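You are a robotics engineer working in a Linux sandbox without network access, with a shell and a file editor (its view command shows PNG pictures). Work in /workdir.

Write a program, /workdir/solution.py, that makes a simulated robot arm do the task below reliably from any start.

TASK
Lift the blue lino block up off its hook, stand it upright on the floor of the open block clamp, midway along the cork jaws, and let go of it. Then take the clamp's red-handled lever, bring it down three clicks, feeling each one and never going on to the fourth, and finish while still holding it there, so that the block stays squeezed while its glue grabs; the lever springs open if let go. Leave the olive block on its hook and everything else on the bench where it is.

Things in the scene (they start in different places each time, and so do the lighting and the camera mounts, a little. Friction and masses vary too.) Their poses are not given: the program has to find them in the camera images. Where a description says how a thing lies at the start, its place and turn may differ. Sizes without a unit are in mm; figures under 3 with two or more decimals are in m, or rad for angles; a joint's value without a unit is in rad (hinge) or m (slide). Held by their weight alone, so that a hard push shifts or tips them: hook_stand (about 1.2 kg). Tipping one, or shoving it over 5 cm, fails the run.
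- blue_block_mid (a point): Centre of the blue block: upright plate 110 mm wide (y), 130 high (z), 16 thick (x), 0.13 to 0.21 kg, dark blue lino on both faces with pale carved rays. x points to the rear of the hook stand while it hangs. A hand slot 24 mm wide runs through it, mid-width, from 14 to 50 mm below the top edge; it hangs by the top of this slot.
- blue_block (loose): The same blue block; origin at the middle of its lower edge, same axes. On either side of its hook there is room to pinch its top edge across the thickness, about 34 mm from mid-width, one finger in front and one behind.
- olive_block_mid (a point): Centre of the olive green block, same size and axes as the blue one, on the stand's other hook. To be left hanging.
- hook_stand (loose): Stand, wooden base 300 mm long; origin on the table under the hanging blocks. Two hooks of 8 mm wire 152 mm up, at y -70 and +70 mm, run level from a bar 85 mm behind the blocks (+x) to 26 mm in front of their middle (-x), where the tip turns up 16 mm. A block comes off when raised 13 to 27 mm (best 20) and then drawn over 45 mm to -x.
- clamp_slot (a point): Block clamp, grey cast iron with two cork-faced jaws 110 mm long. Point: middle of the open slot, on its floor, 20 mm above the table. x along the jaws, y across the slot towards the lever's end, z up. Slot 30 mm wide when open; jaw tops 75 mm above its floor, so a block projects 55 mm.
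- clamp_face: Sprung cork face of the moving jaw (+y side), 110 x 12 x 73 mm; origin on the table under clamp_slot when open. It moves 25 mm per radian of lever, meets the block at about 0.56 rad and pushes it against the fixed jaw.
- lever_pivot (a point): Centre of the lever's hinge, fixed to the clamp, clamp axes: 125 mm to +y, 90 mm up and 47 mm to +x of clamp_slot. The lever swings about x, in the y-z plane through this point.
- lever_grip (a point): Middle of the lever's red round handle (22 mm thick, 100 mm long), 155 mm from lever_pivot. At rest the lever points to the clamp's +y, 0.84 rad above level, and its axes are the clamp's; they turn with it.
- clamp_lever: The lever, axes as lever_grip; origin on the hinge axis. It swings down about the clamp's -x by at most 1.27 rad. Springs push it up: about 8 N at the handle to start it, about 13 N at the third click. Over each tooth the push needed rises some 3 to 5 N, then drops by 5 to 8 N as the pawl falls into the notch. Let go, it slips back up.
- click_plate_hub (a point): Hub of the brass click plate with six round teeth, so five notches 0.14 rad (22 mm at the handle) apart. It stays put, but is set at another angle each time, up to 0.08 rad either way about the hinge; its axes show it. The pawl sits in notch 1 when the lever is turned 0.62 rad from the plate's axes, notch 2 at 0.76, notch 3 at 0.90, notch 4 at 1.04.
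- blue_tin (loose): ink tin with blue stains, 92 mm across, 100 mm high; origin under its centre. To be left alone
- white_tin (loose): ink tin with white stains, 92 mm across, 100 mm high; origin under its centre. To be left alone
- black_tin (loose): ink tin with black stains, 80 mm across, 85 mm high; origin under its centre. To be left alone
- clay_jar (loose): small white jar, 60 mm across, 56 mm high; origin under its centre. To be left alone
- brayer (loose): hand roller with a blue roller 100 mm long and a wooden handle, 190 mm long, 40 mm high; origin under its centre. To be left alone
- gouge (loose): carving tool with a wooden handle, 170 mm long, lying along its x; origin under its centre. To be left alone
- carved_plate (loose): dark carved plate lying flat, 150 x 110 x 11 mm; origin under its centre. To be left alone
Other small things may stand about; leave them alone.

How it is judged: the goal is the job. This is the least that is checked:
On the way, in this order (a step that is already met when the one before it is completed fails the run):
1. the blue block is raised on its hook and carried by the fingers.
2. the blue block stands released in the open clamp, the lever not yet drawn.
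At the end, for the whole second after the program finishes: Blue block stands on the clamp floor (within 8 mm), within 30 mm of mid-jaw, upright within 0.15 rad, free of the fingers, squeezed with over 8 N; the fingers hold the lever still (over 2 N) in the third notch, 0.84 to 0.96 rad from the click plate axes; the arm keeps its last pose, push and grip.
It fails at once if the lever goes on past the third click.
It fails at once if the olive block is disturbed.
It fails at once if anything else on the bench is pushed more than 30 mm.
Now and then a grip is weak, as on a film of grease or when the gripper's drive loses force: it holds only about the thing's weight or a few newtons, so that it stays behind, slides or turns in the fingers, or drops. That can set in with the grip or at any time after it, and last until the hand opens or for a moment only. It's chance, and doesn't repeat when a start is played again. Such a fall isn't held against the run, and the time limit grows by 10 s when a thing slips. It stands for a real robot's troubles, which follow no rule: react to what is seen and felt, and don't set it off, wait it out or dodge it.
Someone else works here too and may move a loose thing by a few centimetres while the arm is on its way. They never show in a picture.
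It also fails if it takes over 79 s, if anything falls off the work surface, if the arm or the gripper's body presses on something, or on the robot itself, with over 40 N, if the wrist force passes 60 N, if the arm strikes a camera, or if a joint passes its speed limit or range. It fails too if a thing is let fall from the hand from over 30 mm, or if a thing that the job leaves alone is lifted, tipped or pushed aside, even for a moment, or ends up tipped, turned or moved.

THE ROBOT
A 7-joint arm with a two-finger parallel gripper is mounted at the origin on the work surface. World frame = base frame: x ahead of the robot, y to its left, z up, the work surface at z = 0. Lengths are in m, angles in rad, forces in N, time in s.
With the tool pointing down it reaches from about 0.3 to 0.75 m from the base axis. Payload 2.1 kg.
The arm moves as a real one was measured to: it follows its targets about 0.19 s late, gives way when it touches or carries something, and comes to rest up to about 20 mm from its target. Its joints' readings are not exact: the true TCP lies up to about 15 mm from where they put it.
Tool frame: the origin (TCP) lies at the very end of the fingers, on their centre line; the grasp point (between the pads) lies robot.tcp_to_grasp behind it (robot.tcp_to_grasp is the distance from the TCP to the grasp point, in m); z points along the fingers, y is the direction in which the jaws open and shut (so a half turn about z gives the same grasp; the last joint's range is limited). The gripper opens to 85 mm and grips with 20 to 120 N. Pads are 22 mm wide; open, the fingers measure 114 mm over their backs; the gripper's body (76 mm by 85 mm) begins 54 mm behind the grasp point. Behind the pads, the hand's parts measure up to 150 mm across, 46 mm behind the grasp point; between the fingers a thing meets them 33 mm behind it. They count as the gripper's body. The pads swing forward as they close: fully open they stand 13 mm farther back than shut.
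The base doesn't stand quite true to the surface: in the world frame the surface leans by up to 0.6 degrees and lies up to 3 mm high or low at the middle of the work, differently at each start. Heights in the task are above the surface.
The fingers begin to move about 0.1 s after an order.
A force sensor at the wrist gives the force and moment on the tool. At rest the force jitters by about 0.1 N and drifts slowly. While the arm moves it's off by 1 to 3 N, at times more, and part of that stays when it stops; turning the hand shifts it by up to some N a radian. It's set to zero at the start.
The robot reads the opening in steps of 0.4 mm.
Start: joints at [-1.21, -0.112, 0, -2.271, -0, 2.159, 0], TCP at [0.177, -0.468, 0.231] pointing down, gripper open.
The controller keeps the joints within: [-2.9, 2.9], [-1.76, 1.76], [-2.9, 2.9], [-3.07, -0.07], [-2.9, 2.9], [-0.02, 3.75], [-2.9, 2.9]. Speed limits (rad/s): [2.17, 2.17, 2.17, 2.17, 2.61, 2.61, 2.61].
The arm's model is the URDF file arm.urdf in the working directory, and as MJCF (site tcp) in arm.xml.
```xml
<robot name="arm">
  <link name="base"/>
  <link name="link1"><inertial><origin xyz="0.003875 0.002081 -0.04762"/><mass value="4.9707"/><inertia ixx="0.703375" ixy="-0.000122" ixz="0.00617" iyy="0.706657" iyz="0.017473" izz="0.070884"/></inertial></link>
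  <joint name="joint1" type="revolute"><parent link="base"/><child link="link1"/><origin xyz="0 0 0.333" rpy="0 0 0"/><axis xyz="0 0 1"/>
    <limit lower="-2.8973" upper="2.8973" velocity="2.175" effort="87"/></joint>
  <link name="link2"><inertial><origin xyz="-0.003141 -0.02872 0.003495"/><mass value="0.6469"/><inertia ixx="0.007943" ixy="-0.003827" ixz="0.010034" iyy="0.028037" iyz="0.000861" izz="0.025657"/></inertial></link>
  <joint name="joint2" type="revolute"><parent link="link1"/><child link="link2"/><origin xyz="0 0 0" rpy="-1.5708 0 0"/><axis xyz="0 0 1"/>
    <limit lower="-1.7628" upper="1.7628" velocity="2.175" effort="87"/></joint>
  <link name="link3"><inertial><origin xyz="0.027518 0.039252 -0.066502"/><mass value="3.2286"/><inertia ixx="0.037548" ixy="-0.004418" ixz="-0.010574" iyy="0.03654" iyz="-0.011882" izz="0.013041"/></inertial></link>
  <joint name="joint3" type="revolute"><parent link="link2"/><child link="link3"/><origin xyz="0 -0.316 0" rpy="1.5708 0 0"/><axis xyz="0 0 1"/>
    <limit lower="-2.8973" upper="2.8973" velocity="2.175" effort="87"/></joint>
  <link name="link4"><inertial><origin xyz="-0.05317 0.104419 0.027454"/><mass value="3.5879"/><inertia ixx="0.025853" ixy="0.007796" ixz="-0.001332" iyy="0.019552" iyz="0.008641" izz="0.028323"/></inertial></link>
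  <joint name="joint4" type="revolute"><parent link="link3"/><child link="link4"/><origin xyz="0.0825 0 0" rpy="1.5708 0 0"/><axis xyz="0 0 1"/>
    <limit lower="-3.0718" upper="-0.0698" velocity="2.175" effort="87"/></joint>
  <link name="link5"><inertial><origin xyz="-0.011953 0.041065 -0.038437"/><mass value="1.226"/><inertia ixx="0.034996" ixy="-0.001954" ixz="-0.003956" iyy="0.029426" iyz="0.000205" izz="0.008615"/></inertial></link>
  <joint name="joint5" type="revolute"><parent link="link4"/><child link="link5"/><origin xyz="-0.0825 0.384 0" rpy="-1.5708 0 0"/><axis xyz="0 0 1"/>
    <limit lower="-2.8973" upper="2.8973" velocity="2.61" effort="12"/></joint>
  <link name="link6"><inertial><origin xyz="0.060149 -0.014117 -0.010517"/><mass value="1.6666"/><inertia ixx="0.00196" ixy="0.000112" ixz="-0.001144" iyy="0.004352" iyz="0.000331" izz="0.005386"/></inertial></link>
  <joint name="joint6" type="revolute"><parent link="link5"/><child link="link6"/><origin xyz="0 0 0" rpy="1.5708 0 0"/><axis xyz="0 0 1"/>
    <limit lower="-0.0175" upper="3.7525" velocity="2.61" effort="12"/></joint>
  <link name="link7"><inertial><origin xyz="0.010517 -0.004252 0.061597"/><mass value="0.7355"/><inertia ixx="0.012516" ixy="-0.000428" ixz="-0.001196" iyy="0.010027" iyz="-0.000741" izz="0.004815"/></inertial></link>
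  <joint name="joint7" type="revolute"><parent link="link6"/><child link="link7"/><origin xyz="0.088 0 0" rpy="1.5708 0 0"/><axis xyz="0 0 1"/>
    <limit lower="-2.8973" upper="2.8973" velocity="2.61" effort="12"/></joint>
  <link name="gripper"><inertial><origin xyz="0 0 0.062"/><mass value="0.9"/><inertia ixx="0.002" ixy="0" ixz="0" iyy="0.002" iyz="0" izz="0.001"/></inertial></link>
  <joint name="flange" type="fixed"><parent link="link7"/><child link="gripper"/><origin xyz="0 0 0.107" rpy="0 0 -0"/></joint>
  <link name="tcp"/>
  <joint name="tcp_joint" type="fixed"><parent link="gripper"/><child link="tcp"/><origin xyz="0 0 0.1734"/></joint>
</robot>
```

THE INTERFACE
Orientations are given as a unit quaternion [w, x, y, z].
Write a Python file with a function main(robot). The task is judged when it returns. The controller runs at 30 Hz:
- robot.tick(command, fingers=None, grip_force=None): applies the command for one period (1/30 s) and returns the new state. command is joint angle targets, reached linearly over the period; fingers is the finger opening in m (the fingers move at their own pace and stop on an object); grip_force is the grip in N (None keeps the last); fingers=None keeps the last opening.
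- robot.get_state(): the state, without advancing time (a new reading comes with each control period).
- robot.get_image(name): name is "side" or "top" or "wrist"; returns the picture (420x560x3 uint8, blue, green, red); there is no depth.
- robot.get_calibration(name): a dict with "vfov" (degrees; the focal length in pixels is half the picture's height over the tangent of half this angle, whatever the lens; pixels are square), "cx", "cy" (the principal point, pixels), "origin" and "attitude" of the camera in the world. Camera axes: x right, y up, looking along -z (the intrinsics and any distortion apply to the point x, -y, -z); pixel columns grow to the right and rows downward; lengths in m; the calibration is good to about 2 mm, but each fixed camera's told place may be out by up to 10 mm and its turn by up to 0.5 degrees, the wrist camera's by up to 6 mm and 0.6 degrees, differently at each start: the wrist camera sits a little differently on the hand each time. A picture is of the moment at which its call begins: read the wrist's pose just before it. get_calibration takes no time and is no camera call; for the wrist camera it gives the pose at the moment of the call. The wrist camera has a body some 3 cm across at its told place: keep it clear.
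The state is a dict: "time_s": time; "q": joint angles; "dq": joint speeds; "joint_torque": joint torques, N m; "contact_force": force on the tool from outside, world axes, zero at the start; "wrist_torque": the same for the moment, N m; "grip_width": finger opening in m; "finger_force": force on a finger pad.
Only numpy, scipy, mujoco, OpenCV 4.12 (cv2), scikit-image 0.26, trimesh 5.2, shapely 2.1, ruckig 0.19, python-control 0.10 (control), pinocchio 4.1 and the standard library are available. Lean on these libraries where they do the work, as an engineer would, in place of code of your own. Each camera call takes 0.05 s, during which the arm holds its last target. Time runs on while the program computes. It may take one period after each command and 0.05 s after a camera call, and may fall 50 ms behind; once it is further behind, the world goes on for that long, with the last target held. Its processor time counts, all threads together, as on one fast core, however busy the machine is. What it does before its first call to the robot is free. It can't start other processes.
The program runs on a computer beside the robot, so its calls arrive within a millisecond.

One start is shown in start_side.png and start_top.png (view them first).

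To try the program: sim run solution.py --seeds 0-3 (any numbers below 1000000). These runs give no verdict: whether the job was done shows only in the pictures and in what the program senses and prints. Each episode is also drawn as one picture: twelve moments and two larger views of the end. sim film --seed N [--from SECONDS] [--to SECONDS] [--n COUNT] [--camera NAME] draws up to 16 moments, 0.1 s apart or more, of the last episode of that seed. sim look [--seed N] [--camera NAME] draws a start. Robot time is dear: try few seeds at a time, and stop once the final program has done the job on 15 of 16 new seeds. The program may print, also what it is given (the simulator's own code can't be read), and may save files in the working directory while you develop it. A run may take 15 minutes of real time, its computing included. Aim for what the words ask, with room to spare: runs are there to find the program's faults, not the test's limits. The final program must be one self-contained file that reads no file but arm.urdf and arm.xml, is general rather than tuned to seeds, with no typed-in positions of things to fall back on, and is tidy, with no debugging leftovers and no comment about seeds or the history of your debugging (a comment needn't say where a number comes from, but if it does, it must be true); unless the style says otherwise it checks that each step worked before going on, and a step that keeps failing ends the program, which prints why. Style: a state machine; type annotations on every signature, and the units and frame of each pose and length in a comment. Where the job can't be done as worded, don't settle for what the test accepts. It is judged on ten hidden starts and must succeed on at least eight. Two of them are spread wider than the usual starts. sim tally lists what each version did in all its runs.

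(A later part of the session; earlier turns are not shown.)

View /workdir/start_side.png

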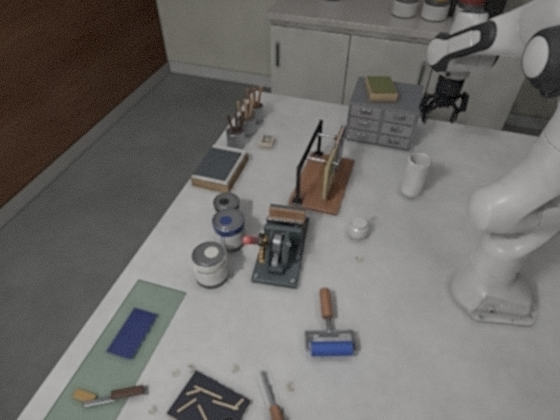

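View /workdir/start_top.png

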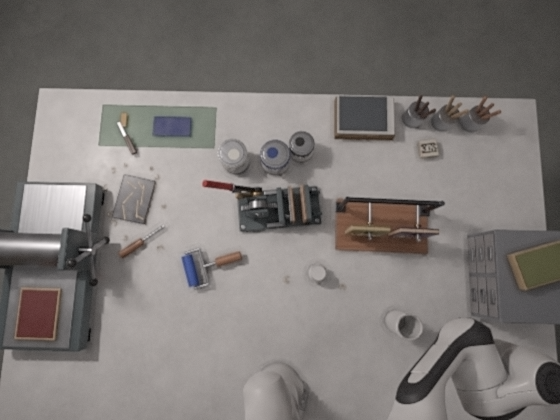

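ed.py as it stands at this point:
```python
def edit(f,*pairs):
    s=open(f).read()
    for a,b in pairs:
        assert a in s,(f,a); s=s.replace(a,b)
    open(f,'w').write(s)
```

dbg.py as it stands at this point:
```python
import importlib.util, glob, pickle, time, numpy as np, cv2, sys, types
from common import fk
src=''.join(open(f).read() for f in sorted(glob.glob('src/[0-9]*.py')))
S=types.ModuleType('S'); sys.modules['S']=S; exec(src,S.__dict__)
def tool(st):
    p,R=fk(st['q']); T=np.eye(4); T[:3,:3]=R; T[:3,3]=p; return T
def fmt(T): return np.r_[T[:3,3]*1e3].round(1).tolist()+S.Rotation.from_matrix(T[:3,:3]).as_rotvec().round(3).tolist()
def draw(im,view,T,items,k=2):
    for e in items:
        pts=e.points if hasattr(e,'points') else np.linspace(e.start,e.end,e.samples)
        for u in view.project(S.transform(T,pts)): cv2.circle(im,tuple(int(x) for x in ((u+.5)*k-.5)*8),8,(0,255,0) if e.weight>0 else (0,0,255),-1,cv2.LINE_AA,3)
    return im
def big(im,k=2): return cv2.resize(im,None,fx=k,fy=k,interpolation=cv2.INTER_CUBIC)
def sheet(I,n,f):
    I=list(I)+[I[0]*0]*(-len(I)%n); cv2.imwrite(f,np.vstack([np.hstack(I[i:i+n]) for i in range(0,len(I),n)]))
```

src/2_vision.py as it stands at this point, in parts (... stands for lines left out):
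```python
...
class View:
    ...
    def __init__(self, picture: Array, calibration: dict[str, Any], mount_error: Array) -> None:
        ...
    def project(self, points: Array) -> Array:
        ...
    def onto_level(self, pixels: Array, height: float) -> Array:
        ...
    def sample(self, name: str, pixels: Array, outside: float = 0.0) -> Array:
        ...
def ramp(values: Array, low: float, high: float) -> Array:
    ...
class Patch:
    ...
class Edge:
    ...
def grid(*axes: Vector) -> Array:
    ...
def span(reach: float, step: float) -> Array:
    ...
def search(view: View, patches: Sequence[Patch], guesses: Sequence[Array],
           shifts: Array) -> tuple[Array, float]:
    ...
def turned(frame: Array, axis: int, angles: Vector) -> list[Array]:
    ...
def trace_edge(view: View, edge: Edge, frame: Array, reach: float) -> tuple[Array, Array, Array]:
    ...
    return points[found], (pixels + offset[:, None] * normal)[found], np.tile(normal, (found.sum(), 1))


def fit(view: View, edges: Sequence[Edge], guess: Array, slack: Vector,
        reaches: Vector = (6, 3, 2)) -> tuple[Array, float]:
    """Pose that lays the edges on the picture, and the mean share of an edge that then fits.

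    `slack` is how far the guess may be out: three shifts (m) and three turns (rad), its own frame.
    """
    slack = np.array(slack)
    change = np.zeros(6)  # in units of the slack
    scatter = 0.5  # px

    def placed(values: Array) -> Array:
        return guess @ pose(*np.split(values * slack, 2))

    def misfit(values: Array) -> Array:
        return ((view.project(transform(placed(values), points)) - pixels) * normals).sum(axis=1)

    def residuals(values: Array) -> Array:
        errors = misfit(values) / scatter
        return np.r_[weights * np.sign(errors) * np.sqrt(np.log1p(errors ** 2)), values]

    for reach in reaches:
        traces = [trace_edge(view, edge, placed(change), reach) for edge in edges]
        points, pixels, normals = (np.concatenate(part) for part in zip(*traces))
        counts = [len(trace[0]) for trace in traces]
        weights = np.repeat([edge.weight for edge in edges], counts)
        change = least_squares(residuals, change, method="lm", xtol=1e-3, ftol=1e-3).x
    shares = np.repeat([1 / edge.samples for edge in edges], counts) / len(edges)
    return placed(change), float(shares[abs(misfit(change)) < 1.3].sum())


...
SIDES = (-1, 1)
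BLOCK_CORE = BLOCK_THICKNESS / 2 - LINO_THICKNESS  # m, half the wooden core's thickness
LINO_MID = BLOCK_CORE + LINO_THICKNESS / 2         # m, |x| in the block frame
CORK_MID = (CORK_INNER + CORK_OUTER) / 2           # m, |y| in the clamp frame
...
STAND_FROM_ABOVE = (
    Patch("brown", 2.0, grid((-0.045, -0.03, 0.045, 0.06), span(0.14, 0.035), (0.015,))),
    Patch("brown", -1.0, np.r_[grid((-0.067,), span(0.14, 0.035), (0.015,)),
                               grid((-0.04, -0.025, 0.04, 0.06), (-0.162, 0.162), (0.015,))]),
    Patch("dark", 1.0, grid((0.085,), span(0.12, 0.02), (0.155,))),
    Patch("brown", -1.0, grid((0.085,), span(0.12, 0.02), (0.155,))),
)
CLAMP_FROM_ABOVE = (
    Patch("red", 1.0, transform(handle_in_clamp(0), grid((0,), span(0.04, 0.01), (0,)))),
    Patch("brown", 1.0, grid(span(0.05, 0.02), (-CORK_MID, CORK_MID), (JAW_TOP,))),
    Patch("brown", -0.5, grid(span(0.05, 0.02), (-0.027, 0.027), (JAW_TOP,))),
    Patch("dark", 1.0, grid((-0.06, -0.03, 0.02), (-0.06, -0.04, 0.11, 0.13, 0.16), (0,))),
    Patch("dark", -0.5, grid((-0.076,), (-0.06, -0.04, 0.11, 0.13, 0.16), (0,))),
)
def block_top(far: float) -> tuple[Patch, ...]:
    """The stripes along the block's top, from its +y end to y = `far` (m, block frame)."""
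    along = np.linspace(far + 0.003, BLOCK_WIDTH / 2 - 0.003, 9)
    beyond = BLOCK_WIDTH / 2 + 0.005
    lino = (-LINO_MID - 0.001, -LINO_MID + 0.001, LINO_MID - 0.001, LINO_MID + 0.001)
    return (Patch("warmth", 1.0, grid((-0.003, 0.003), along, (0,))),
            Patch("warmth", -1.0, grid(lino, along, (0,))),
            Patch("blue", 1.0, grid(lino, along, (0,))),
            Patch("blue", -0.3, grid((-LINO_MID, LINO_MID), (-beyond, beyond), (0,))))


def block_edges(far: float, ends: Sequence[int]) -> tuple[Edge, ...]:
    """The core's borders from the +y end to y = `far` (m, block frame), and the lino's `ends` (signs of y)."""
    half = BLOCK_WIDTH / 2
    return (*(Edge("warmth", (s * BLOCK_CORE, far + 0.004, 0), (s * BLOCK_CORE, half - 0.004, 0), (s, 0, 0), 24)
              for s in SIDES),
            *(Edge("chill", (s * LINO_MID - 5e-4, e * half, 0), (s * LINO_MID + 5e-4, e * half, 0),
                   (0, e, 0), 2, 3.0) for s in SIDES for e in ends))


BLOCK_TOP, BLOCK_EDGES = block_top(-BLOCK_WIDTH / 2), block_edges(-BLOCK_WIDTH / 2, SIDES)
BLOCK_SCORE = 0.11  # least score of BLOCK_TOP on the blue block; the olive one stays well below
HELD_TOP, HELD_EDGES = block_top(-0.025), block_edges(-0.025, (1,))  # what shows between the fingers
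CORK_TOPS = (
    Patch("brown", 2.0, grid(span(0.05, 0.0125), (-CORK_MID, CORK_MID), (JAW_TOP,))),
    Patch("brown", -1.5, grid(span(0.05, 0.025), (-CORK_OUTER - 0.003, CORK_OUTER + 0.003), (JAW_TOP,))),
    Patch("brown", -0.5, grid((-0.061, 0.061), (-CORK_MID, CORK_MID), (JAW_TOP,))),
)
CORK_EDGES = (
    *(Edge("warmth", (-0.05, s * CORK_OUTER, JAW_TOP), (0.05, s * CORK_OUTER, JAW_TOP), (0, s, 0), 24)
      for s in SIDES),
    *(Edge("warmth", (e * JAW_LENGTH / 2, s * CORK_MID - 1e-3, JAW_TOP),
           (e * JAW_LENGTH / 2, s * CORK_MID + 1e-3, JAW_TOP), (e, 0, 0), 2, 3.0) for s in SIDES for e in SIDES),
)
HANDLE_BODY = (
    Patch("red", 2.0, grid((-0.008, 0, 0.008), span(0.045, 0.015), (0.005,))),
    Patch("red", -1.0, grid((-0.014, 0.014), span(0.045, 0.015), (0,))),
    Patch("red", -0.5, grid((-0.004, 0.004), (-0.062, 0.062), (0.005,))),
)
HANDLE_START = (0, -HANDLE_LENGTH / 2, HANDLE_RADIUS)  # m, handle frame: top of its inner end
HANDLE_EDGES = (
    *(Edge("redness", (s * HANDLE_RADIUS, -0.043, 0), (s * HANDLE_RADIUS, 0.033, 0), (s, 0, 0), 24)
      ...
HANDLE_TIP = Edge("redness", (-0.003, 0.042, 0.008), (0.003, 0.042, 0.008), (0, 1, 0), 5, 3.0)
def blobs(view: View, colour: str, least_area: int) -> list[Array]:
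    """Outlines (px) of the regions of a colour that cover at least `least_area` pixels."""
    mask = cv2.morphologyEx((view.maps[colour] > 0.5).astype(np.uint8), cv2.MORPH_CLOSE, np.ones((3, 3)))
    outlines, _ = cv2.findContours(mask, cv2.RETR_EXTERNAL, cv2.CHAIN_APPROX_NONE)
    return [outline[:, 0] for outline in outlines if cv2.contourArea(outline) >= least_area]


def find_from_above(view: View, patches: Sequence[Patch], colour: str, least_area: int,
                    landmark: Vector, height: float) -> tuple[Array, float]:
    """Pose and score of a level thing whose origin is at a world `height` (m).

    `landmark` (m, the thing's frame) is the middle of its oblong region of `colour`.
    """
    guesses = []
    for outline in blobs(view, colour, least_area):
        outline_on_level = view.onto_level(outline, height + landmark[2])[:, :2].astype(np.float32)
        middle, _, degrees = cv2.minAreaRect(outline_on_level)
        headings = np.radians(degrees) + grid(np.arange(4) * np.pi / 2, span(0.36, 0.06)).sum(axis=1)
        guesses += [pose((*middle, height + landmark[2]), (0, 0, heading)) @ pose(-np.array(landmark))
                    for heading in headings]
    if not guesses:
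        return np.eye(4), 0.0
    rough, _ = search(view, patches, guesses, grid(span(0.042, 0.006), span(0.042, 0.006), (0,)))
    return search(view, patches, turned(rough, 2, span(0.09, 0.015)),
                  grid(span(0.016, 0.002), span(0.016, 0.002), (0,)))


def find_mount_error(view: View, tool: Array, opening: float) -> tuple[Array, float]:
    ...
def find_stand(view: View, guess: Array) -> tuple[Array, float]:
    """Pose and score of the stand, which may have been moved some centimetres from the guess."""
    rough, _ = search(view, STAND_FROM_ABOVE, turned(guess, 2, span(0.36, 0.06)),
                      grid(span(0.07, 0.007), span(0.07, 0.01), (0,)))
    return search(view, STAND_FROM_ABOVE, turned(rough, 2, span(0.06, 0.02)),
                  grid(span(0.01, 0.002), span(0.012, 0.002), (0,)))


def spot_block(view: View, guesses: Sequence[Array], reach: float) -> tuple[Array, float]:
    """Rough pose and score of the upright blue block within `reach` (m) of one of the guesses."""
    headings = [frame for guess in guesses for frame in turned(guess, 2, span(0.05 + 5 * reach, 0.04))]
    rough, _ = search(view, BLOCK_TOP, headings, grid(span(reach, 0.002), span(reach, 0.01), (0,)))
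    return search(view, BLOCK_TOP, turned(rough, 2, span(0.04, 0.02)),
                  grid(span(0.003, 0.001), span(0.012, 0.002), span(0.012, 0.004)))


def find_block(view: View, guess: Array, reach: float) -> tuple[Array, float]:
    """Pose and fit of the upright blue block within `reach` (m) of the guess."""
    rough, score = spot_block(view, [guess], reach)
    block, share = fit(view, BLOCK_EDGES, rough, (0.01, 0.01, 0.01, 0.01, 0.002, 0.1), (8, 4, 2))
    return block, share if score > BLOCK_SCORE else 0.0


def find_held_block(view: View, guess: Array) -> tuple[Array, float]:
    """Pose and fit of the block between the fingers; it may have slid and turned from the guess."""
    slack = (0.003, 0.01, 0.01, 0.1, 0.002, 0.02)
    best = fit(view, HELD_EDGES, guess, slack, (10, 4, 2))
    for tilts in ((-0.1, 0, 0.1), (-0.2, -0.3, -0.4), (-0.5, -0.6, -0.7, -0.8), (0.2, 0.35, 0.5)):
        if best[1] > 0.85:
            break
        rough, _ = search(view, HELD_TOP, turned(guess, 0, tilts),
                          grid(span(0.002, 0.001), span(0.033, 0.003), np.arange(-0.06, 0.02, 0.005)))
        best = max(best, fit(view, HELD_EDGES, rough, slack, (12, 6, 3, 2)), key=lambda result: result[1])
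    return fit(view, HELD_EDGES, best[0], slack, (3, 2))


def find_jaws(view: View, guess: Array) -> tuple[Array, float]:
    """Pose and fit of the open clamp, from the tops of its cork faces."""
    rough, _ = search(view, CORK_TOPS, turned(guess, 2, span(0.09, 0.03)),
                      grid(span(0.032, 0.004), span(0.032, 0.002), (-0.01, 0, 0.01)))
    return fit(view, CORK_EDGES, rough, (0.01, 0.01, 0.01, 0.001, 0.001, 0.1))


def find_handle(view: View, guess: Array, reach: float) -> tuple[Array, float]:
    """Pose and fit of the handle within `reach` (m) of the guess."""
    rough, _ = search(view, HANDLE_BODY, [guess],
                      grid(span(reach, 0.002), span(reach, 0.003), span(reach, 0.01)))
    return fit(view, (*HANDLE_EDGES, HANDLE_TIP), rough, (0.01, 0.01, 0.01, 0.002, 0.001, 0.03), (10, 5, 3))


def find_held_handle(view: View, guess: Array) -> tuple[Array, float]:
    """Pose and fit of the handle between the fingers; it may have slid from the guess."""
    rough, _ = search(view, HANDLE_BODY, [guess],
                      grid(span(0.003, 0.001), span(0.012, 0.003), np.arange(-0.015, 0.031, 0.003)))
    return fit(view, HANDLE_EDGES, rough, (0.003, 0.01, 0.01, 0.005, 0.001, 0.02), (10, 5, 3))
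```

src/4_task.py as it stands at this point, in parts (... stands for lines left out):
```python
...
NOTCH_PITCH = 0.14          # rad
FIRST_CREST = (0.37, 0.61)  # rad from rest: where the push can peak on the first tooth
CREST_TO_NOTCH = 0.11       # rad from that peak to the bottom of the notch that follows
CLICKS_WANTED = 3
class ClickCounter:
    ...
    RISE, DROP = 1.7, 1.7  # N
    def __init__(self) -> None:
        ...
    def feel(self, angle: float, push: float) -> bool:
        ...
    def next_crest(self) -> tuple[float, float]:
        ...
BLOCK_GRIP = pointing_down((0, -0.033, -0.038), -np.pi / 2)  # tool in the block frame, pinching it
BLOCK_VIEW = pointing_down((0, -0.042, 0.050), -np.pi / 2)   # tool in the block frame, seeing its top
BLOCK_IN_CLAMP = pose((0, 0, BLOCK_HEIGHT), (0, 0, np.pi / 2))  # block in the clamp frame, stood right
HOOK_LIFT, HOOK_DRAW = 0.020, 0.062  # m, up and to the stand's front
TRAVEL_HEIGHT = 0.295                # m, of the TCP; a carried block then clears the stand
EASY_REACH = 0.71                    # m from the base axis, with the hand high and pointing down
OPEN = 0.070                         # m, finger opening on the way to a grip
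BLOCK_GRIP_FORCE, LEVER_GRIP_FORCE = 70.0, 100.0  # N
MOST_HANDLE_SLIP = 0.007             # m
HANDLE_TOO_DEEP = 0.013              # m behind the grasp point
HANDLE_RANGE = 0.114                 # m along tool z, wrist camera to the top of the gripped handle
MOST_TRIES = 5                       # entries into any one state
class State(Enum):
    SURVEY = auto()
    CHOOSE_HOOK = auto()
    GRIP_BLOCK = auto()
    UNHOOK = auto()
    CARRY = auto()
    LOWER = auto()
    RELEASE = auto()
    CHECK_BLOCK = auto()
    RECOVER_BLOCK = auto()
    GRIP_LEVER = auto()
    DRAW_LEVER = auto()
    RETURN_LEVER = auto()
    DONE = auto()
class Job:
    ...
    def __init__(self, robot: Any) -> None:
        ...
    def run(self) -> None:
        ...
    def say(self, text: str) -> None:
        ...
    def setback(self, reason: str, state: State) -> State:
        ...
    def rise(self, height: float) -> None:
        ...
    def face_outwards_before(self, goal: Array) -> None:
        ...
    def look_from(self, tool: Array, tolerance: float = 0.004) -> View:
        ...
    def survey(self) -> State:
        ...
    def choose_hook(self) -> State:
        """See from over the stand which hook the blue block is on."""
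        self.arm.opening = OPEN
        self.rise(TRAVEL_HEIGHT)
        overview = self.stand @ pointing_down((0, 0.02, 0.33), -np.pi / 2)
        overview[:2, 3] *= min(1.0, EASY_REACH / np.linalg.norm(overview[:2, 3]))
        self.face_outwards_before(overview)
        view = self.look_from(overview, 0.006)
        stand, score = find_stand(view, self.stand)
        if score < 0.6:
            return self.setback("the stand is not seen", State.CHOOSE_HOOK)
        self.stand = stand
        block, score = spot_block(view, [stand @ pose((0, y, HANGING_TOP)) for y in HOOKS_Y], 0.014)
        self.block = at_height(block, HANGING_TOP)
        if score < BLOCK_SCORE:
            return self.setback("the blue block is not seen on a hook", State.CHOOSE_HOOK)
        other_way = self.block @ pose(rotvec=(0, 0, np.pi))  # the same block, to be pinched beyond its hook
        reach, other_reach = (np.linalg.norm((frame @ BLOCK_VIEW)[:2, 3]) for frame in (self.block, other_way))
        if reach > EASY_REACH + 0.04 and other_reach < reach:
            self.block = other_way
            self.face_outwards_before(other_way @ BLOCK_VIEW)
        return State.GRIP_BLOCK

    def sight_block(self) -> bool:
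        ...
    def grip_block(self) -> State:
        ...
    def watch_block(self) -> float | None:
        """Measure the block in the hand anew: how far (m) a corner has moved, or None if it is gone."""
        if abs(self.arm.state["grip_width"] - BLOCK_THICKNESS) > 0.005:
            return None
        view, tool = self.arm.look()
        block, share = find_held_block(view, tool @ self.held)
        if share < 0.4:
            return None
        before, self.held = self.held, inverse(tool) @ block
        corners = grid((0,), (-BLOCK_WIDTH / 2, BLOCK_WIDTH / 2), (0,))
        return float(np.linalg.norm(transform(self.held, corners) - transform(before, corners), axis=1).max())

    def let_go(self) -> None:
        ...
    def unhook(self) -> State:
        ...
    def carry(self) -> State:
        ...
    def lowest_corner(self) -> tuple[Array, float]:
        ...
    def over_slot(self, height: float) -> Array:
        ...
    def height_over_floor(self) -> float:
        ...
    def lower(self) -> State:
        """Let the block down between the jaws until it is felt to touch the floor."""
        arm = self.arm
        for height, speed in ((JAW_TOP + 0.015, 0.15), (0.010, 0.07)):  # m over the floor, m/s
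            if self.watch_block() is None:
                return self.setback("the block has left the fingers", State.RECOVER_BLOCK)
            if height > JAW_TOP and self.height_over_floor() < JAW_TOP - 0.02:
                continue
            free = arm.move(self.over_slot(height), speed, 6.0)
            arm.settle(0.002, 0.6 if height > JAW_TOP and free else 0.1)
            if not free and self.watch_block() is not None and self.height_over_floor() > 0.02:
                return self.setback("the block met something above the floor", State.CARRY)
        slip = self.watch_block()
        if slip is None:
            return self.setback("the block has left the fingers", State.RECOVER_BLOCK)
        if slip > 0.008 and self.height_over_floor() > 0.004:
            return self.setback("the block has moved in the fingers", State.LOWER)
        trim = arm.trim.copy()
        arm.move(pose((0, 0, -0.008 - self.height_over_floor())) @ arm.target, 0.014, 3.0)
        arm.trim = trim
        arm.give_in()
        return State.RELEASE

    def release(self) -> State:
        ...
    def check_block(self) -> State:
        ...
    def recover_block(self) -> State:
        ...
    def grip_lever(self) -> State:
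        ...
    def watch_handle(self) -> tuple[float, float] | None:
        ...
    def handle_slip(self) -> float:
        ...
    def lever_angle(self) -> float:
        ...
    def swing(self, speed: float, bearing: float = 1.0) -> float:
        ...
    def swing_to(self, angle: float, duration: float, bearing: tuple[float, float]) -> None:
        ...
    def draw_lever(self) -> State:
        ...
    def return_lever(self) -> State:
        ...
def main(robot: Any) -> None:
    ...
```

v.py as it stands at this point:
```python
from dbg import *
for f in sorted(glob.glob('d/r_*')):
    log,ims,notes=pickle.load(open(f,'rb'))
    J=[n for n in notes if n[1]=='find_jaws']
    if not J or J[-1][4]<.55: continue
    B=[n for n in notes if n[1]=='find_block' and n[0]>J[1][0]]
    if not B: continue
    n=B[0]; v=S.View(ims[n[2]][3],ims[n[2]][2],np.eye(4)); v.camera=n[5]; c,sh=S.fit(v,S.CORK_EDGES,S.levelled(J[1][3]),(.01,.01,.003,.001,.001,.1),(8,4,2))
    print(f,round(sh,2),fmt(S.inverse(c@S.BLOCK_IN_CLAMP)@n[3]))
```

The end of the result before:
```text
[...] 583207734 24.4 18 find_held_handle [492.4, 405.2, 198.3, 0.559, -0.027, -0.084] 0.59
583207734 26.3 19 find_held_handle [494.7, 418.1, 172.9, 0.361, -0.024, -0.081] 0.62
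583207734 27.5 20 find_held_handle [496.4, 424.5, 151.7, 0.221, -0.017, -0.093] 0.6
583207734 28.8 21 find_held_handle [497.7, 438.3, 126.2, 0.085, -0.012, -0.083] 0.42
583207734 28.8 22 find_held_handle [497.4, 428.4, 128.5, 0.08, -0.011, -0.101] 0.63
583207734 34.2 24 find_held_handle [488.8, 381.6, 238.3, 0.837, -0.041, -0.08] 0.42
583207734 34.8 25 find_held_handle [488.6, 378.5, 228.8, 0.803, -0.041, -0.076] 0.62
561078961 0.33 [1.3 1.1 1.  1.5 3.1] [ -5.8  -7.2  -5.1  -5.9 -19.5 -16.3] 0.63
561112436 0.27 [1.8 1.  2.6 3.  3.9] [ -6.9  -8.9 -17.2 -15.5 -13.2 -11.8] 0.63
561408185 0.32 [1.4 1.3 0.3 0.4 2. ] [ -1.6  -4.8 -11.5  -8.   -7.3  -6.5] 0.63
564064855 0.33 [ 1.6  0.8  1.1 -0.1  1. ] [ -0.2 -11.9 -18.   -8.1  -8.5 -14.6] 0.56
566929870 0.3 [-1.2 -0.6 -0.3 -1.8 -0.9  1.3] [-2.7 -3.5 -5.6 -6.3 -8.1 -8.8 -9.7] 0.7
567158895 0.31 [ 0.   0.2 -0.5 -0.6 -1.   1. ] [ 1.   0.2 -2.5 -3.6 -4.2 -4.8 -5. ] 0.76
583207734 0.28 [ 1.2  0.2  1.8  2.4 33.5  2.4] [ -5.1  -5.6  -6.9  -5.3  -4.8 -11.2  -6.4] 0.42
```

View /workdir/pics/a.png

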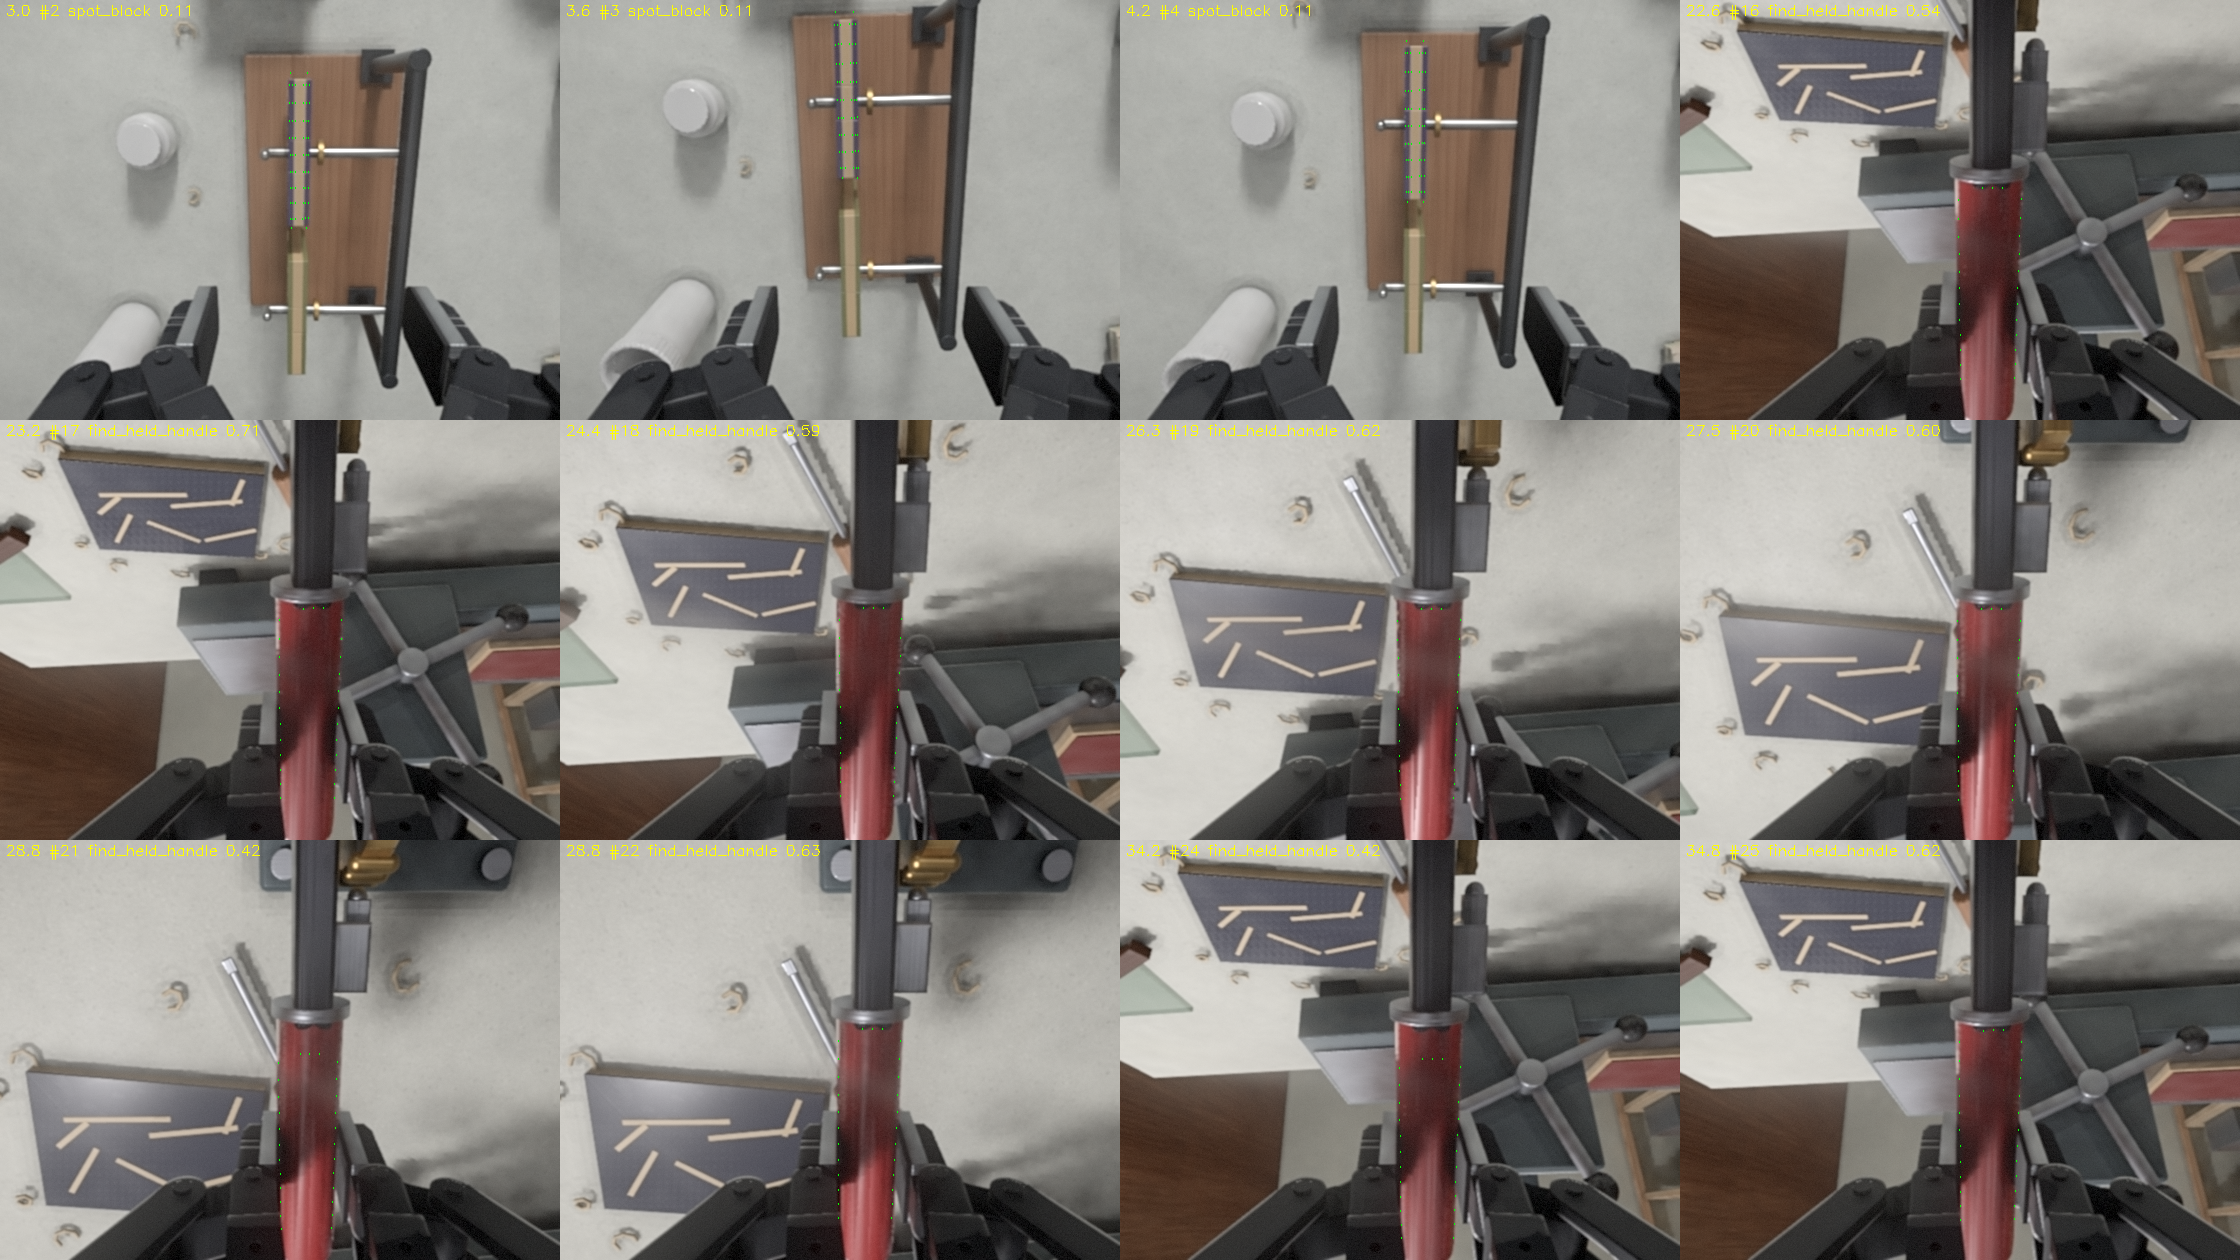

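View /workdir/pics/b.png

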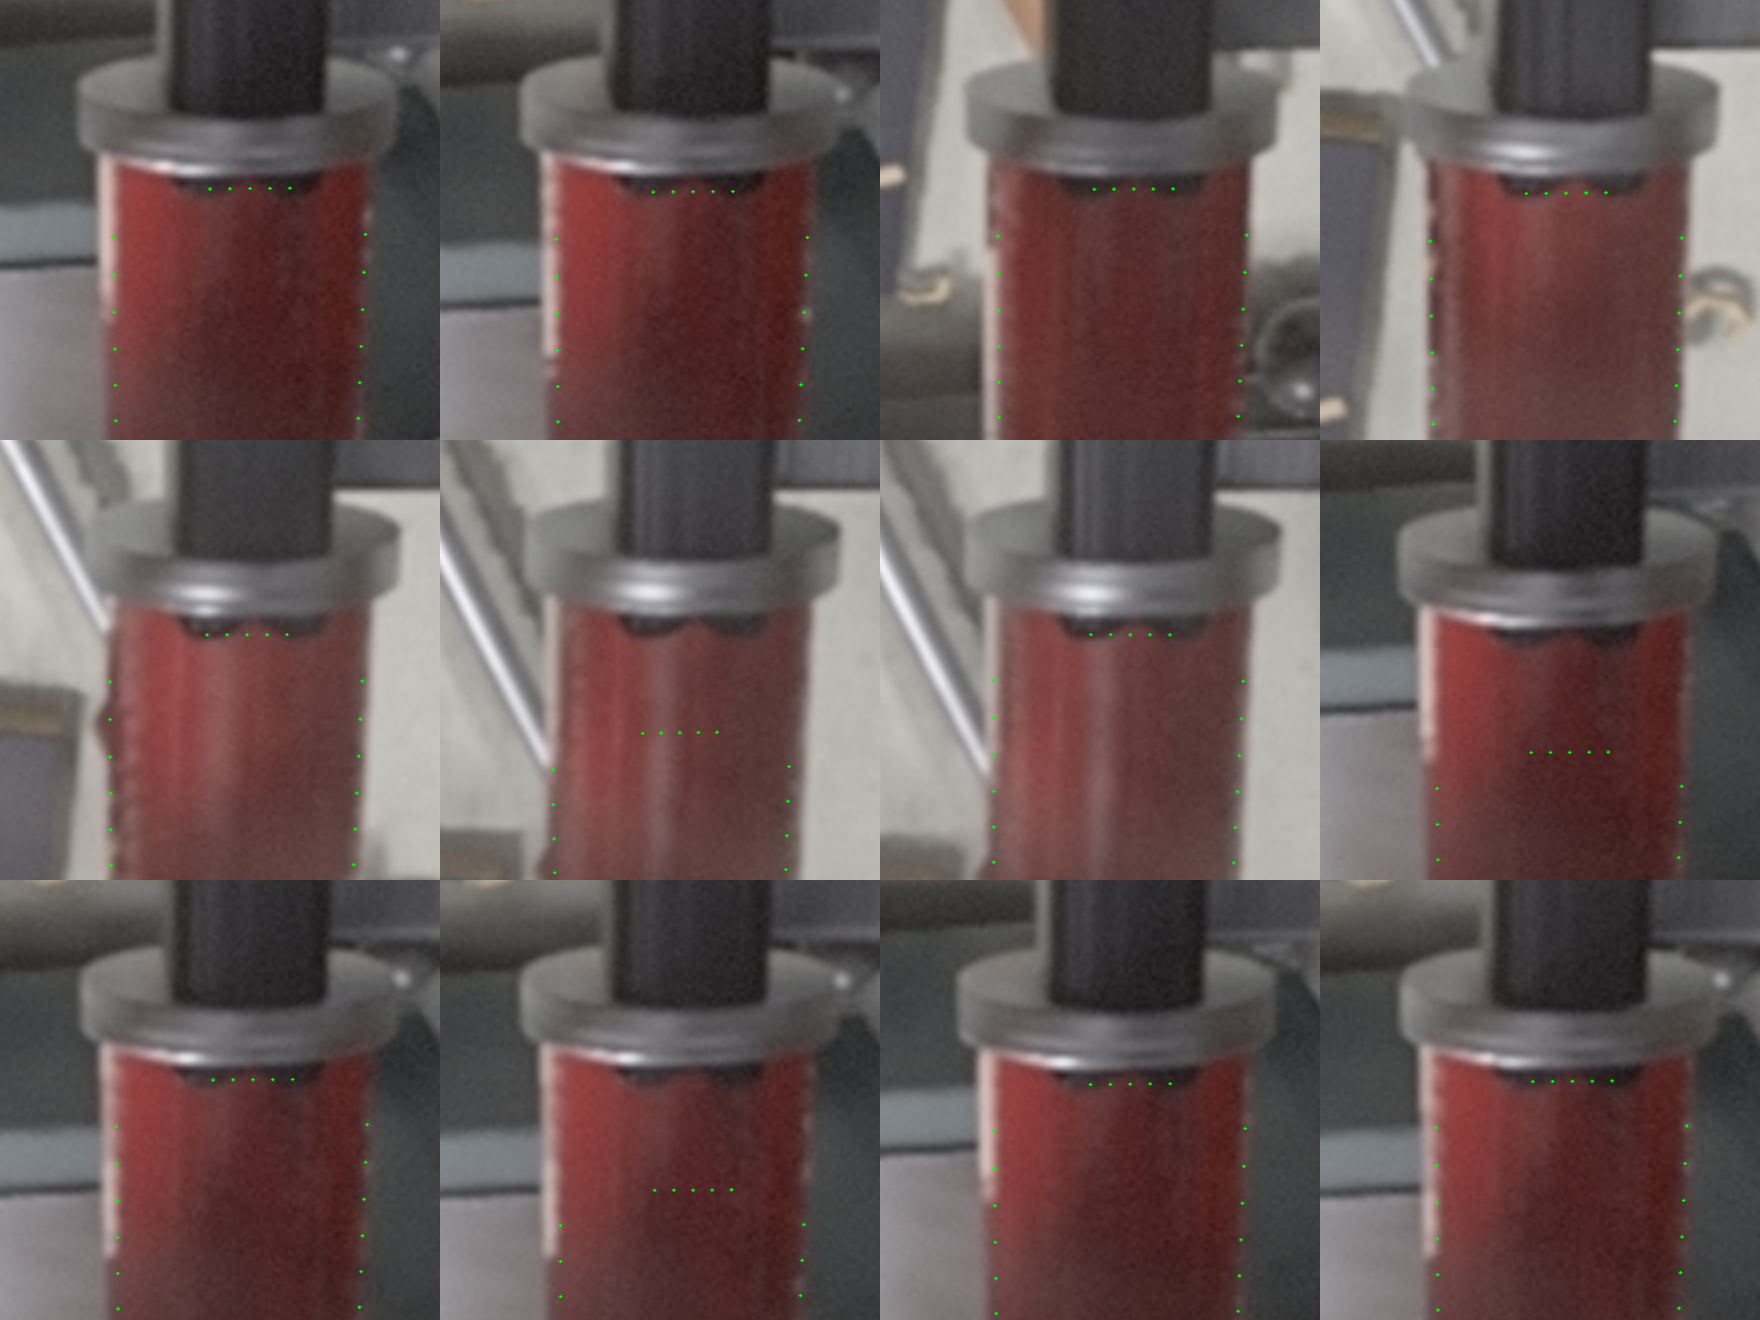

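```bash
cd /workdir; python - <<'E'
from ed import edit
edit('src/2_vision.py',
('''    Patch("red", -0.5, grid((-0.004, 0.004), (-0.062, 0.062), (0.005,))),
''','''    Patch("red", 1.0, grid(span(0.004, 0.004), (-0.048, -0.045, -0.042), (HANDLE_RADIUS,))),
    Patch("red", -1.0, grid(span(0.004, 0.004), (-0.052, -0.055, -0.058), (HANDLE_RADIUS,))),
'''),("grid((-0.008, 0, 0.008), span(0.045, 0.015), (0.005,))","grid((-0.008, 0, 0.008), np.linspace(-0.045, 0.03, 6), (0.005,))"),
("0.001, 0.03), (10, 5, 3))","0.001, 0.03), (16, 8, 4, 3))"),("0.001, 0.02), (10, 5, 3))","0.001, 0.02), (20, 8, 4, 3))"),
("beyond = BLOCK_WIDTH / 2 + 0.005","beyond = BLOCK_WIDTH / 2 + 0.003"),("np.linspace(far + 0.003, BLOCK_WIDTH / 2 - 0.003, 9)","np.linspace(far + 0.002, BLOCK_WIDTH / 2 - 0.002, 9)"),
("0.002, 0.1), (8, 4, 2))","0.002, 0.1), (11, 5, 2))"),
("grid(span(0.05, 0.0125), (-CORK_MID","grid(span(0.052, 0.013), (-CORK_MID"),("grid((-0.061, 0.061), (-CORK_MID","grid((-0.059, 0.059), (-CORK_MID"),("0.001, 0.001, 0.1))","0.001, 0.001, 0.1), (8, 4, 2))"),
("reaches: Vector = (6, 3, 2))","reaches: Vector)"),
("    `slack` is how far the guess may be out: three shifts (m) and three turns (rad), its own frame.\n","    `slack` is how far the guess may be out: three shifts (m) and three turns (rad), its own frame.\n    `reaches` (px) is how far the edges are looked for in each round.\n"),
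("    return fit(view, HELD_EDGES, best[0], slack, (3, 2))","    return fit(view, block_edges(-0.025, SIDES), best[0], slack, (10, 4, 2))[0], best[1]  # the far end may show"),
("BLOCK_SCORE = 0.11  # least score of BLOCK_TOP on the blue block; the olive one stays well below","BLOCK_SCORE = 0.11  # least score of BLOCK_TOP from close over the blue block; the olive one gets less"))
edit('src/4_task.py',
('''        block, score = spot_block(view, [stand @ pose((0, y, HANGING_TOP)) for y in HOOKS_Y], 0.014)
        self.block = at_height(block, HANGING_TOP)
        if score < BLOCK_SCORE:
            return self.setback("the blue block is not seen on a hook", State.CHOOSE_HOOK)
''','''        sightings = [spot_block(view, stand @ pose((0, y, HANGING_TOP)), 0.014) for y in HOOKS_Y]
        (_, other_score), (block, score) = sorted(sightings, key=lambda sighting: sighting[1])
        if score < max(BLOCK_SCORE / 2, 1.3 * other_score):
            return self.setback("the blue block is not seen on a hook", State.CHOOSE_HOOK)
        self.block = at_height(block, HANGING_TOP)
'''),
('''how far (m) a corner has moved, or None''','''how far (m) its top's middle has moved, or None'''),
('''        corners = grid((0,), (-BLOCK_WIDTH / 2, BLOCK_WIDTH / 2), (0,))
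        return float(np.linalg.norm(transform(self.held, corners) - transform(before, corners), axis=1).max())
''','''        return float(np.linalg.norm(difference(before, self.held)[0]))
'''),("slip > 0.008 and","slip > 0.006 and"))
edit('src/2_vision.py',('''def spot_block(view: View, guesses: Sequence[Array], reach''','''def spot_block(view: View, guess: Array, reach'''),("(m) of one of the guesses.","(m) of the guess."),
("    headings = [frame for guess in guesses for frame in turned(guess, 2, span(0.05 + 5 * reach, 0.04))]\n","    headings = turned(guess, 2, span(0.05 + 5 * reach, 0.04))\n"),("spot_block(view, [guess], reach)","spot_block(view, guess, reach)"))
E
cat > v3.py <<'E'
exec(open('v_aug.py').read().split('def rec')[0])
np.set_printoptions(precision=1,suppress=True,linewidth=220)
G=S.pointing_down((0,0,-.0187),np.pi/2)
for f in sorted(glob.glob('d/r_*')):
    if '992207237' in f or '385825340' in f: continue
    log,ims,notes=pickle.load(open(f,'rb'))
    def V(n,a=False): v=S.View(aug(ims[n[2]][3]) if a else ims[n[2]][3],ims[n[2]][2],np.eye(4)); v.camera=n[5]; return v
    sp=[n for n in notes if n[1]=='spot_block']
    if not sp: continue
    st=[n for n in notes if n[1]=='find_from_above'][0][3]; sc=[]
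    for a in (0,1,1):
        v=V(sp[0],a); s2,_=S.find_stand(v,st); sc.append(sorted(round(S.spot_block(v,s2@S.pose((0,y,.17)),.014)[1],2) for y in S.HOOKS_Y))
    n=[n for n in notes if n[1]=='find_block'][0]; hv=[round(S.spot_block(V(n,a),S.levelled(n[3]),.05)[1],2) for a in(0,1)]
    held=S.inverse(S.BLOCK_GRIP); H=[]
    for n in [n for n in notes if n[1]=='find_held_block'][:8]:
        T=tool(ims[n[2]][1]); b,sh=S.find_held_block(V(n),T@held); held=S.inverse(T)@b; H.append(S.BLOCK_GRIP@held)
    o=[]
    for n in [n for n in notes if n[1]=='find_held_handle']:
        v=V(n,1); T=tool(ims[n[2]][1]); due=T@S.inverse(G); h,sh=S.find_held_handle(v,due)
        s=(S.transform(h,np.array(S.HANDLE_START))-v.camera[:3,3])@T[:3,:3]; o.append((s[0]/s[2],S.difference(due,h)[0][2],sh))
    o=np.array(o); sl=1.476*114*(1-o[0,0]/o[1:,0])
    print(f[4:13],sc,hv,'z',np.array([h[2,3] for h in H])*1e3,'tilt',np.array([h[2,1] for h in H])*100,'\n      handle',abs(sl).max().round(1),(o[:,1].max()*1e3).round(1),o[:,2].min().round(2))
E
sed -n '/^cat > v.py/,$p' /dev/null; cat > v_aug.py <<'E'
from dbg import *
import collections
W=collections.defaultdict(list); rng=np.random.default_rng(1)
def aug(im):
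    x=(im/255.)**rng.uniform(.75,1.35)*rng.uniform(.6,1.3)*rng.uniform(.92,1.08,3); g=x.mean(2,keepdims=True); x=g+(x-g)*rng.uniform(.7,1.1)
    return (x*255+rng.normal(0,2.5,im.shape)).clip(0,255).astype(np.uint8)
def rec(name,T,ref,sh,f):
    s,r=S.difference(ref,T); W[name].append((abs(s[:2]).max()*1e3,abs(s[2])*1e3,abs(r).max(),sh))
for f in sorted(glob.glob('d/r_*')):
    if '992207237' in f or '385825340' in f: continue
    log,ims,notes=pickle.load(open(f,'rb')); seen=collections.Counter()
    for n in notes:
        if n[1] not in ('find_block','find_jaws','find_handle'): continue
        _,name,i,T,sh,cam=n
        for k in range(3):
            v=S.View(aug(ims[i][3]),ims[i][2],np.eye(4)); v.camera=cam
            off=lambda d,a:T@S.pose(rng.uniform(-1,1,3)*d,(0,0,rng.uniform(-a,a)))
            if name=='find_block': r=S.find_block(v,S.levelled(off((.04,.04,.008),.2)),.05)
            elif name=='find_jaws': r=S.find_jaws(v,S.levelled(off((.028,.028,.01),.08)))
            elif name=='find_handle': r=S.find_handle(v,off((.012,.012,.012),.01),.02)
            rec(name,r[0],T,r[1],f)
for k,v in W.items():
    v=np.array(v); print(k,len(v),'xy',np.percentile(v[:,0],[50,95,100]).round(2),'z',np.percentile(v[:,1],[95,100]).round(1),'rot',np.percentile(v[:,2],[95,100]).round(3),'score',np.percentile(v[:,3],[0,5,50]).round(2))
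E
python v3.py; python v_aug.py
```

```text
139564387 [[0.03, 0.27], [0.03, 0.24], [0.02, 0.21]] [0.5, 0.46] z [-1.3 -1.1 -1.1 -1.4 -1.1 -1.  -1.2 -0.7] tilt [1.6 0.7 1.  1.4 1.8 1.7 1.7 2.2] 
      handle 2.1 -0.4 0.61
34316728. [[0.03, 0.23], [0.03, 0.22], [0.04, 0.22]] [0.58, 0.53] z [-0.5 -0.7 -0.8 -0.7 -1.1 -0.2 -0.9  0. ] tilt [-1.1 -1.  -1.1 -2.3 -1.9 -5.2 -0.2  1.7] 
      handle 13.9 12.2 0.58
402591470 [[0.04, 0.19], [0.03, 0.12], [0.04, 0.2]] [0.43, 0.41] z [-2.3 -2.3 -2.3 -2.9 -2.9 -2.8 -2.7 -2.7] tilt [-2.  -1.7 -1.8 -1.4 -2.1 -1.8 -1.6 -1.7] 
      handle 2.5 -1.6 0.62
403574458 [[0.03, 0.28], [0.03, 0.29], [0.03, 0.31]] [0.61, 0.65] z [-1.3 -1.5 -1.5 -1.2 -1.6 -1.1 -1.3 -1.4] tilt [-1.4 -1.2 -1.2 -0.6 -1.1 -0.9 -1.  -1.8] 
      handle 2.6 -0.9 0.57
436662071 [[0.03, 0.24], [0.04, 0.25], [0.05, 0.26]] [0.62, 0.51] z [ 0.5  0.3  0.2  0.1 -0.1  0.2  1.5  1. ] tilt [-0.1  0.3  0.  -0.1 -0.7  0.  -2.6  1.9] 
      handle 4.7 -3.5 0.48
561078961 [[0.04, 0.23], [0.06, 0.3], [0.05, 0.26]] [0.57, 0.62] z [-1.5 -1.9 -2.  -1.6 -2.1 -2.2 -0.9 -0.7] tilt [ 1.3  4.2  4.   0.7  2.2  4.  -0.2  0.9] 
      handle 2.2 -5.6 0.48
561112436 [[0.04, 0.24], [0.05, 0.3], [0.04, 0.24]] [0.57, 0.49] z [-0.2 -0.5 -0.4 -0.2 -1.  -0.9 -0.5  0. ] tilt [-0.1  0.2  0.2 -2.1 -0.4 -0.2  1.8  2.7] 
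      handle 2.5 -4.4 0.54
561408185 [[0.04, 0.31], [0.06, 0.38], [0.05, 0.35]] [0.53, 0.49] z [-1.7 -1.7 -1.9 -2.  -2.  -1.9 -1.9 -1.7] tilt [-1.1 -0.7 -0.2  0.   0.1 -0.7  0.3 -0. ] 
      handle 4.4 -3.7 0.57
564064855 [[0.04, 0.27], [0.03, 0.22], [0.06, 0.32]] [0.54, 0.52] z [-1.7 -1.7 -1.9 -2.2 -2.3 -2.4 -2.2 -1.8] tilt [-1.4 -1.3 -1.2 -0.7 -0.8 -1.8 -1.4 -1. ] 
      handle 2.3 -0.9 0.45
566929870 [[0.04, 0.11], [0.04, 0.12], [0.06, 0.15]] [0.3, 0.4] z [-1.3 -1.5 -1.7 -1.9 -2.3 -2.2 -2.1 -2.5] tilt [-0.8 -0.7 -0.2 -0.6 -1.  -1.  -1.1 -1.3] 
      handle 2.1 -3.8 0.67
567158895 [[0.03, 0.24], [0.02, 0.17], [0.03, 0.18]] [0.62, 0.58] z [-0.4 -0.9 -0.9 -0.7 -1.1 -0.9 -0.6 -0.5] tilt [-1.3 -0.7 -0.8 -1.2 -1.6 -1.2 -1.4 -0.3] 
      handle 1.4 1.9 0.61
583207734 [[0.03, 0.24], [0.03, 0.16], [0.02, 0.15]] [0.45, 0.47] z [ -0.5  -0.8  -0.9  -2.5 -10.8 -10.4 -10.7 -10.7] tilt [ -0.2   0.1  -0.8   4.1 -14.  -13.5 -13.3 -13.1] 
      handle 7.4 -3.3 0.44
600093002 [[0.04, 0.19], [0.04, 0.2], [0.05, 0.23]] [0.5, 0.42] z [-0.8 -0.9 -1.2 -1.5 -1.3 -1.4 -1.  -1.4] tilt [-0.3 -0.2 -0.3 -0.3  0.8  0.3 -0.6  0.1] 
      handle 2.1 -2.4 0.57
603523653 [[0.04, 0.24], [0.04, 0.25], [0.05, 0.28]] [0.59, 0.63] z [-1.  -1.1 -1.1 -1.4 -1.7 -1.3 -1.4 -0.5] tilt [-2.1 -1.7 -2.1 -2.2 -1.9 -1.3 -2.  -1. ] 
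      handle 5.1 -3.0 0.59
603875826 [[0.04, 0.15], [0.03, 0.15], [0.02, 0.1]] [0.45, 0.46] z [-1.3 -1.3 -1.4 -2.  -5.7 -8.3 -5.2 -5. ] tilt [-1.1 -0.8 -1.2 -1.3 -8.6  3.7 -9.5 -8.5] 
      handle 2.9 -4.0 0.48
604186331 [[0.04, 0.27], [0.04, 0.25], [0.04, 0.24]] [0.47, 0.37] z [-1.9 -1.5 -1.7 -1.8 -1.9 -1.6 -1.5 -1.7] tilt [-1.8 -0.4  0.1  0.5 -0.   0.1 -0.3 -0.8] 
      handle 2.9 -1.6 0.66
783491390 [[0.03, 0.19], [0.03, 0.18], [0.03, 0.19]] [0.56, 0.42] z [ -0.4  -0.6 -19.9  -0.2  -0.4  -0.5  -0.5  -0.5] tilt [-0.1 -0.1  1.   0.6  0.6  0.5  0.2  0.5] 
      handle 2.0 2.9 0.55
827447135 [[0.03, 0.27], [0.02, 0.24], [0.03, 0.22]] [0.59, 0.44] z [-0.6 -0.9 -0.9 -0.6 -4.4 -4.4 -4.3 -4.1] tilt [-1.2 -0.9 -0.9 -0.6 -5.4 -6.  -5.3 -5. ] 
      handle 1.3 -1.2 0.62
find_block 132 xy [0.1  0.63 5.23] z [1.8 9. ] rot [0.012 0.016] score [0.66 0.75 0.92]
find_jaws 114 xy [0.31 0.78 1.  ] z [2.2 3.7] rot [0.012 0.03 ] score [0.74 0.81 0.96]
find_handle 78 xy [0.25 0.8  1.22] z [3.2 4.7] rot [0.007 0.019] score [0.64 0.73 0.88]
```

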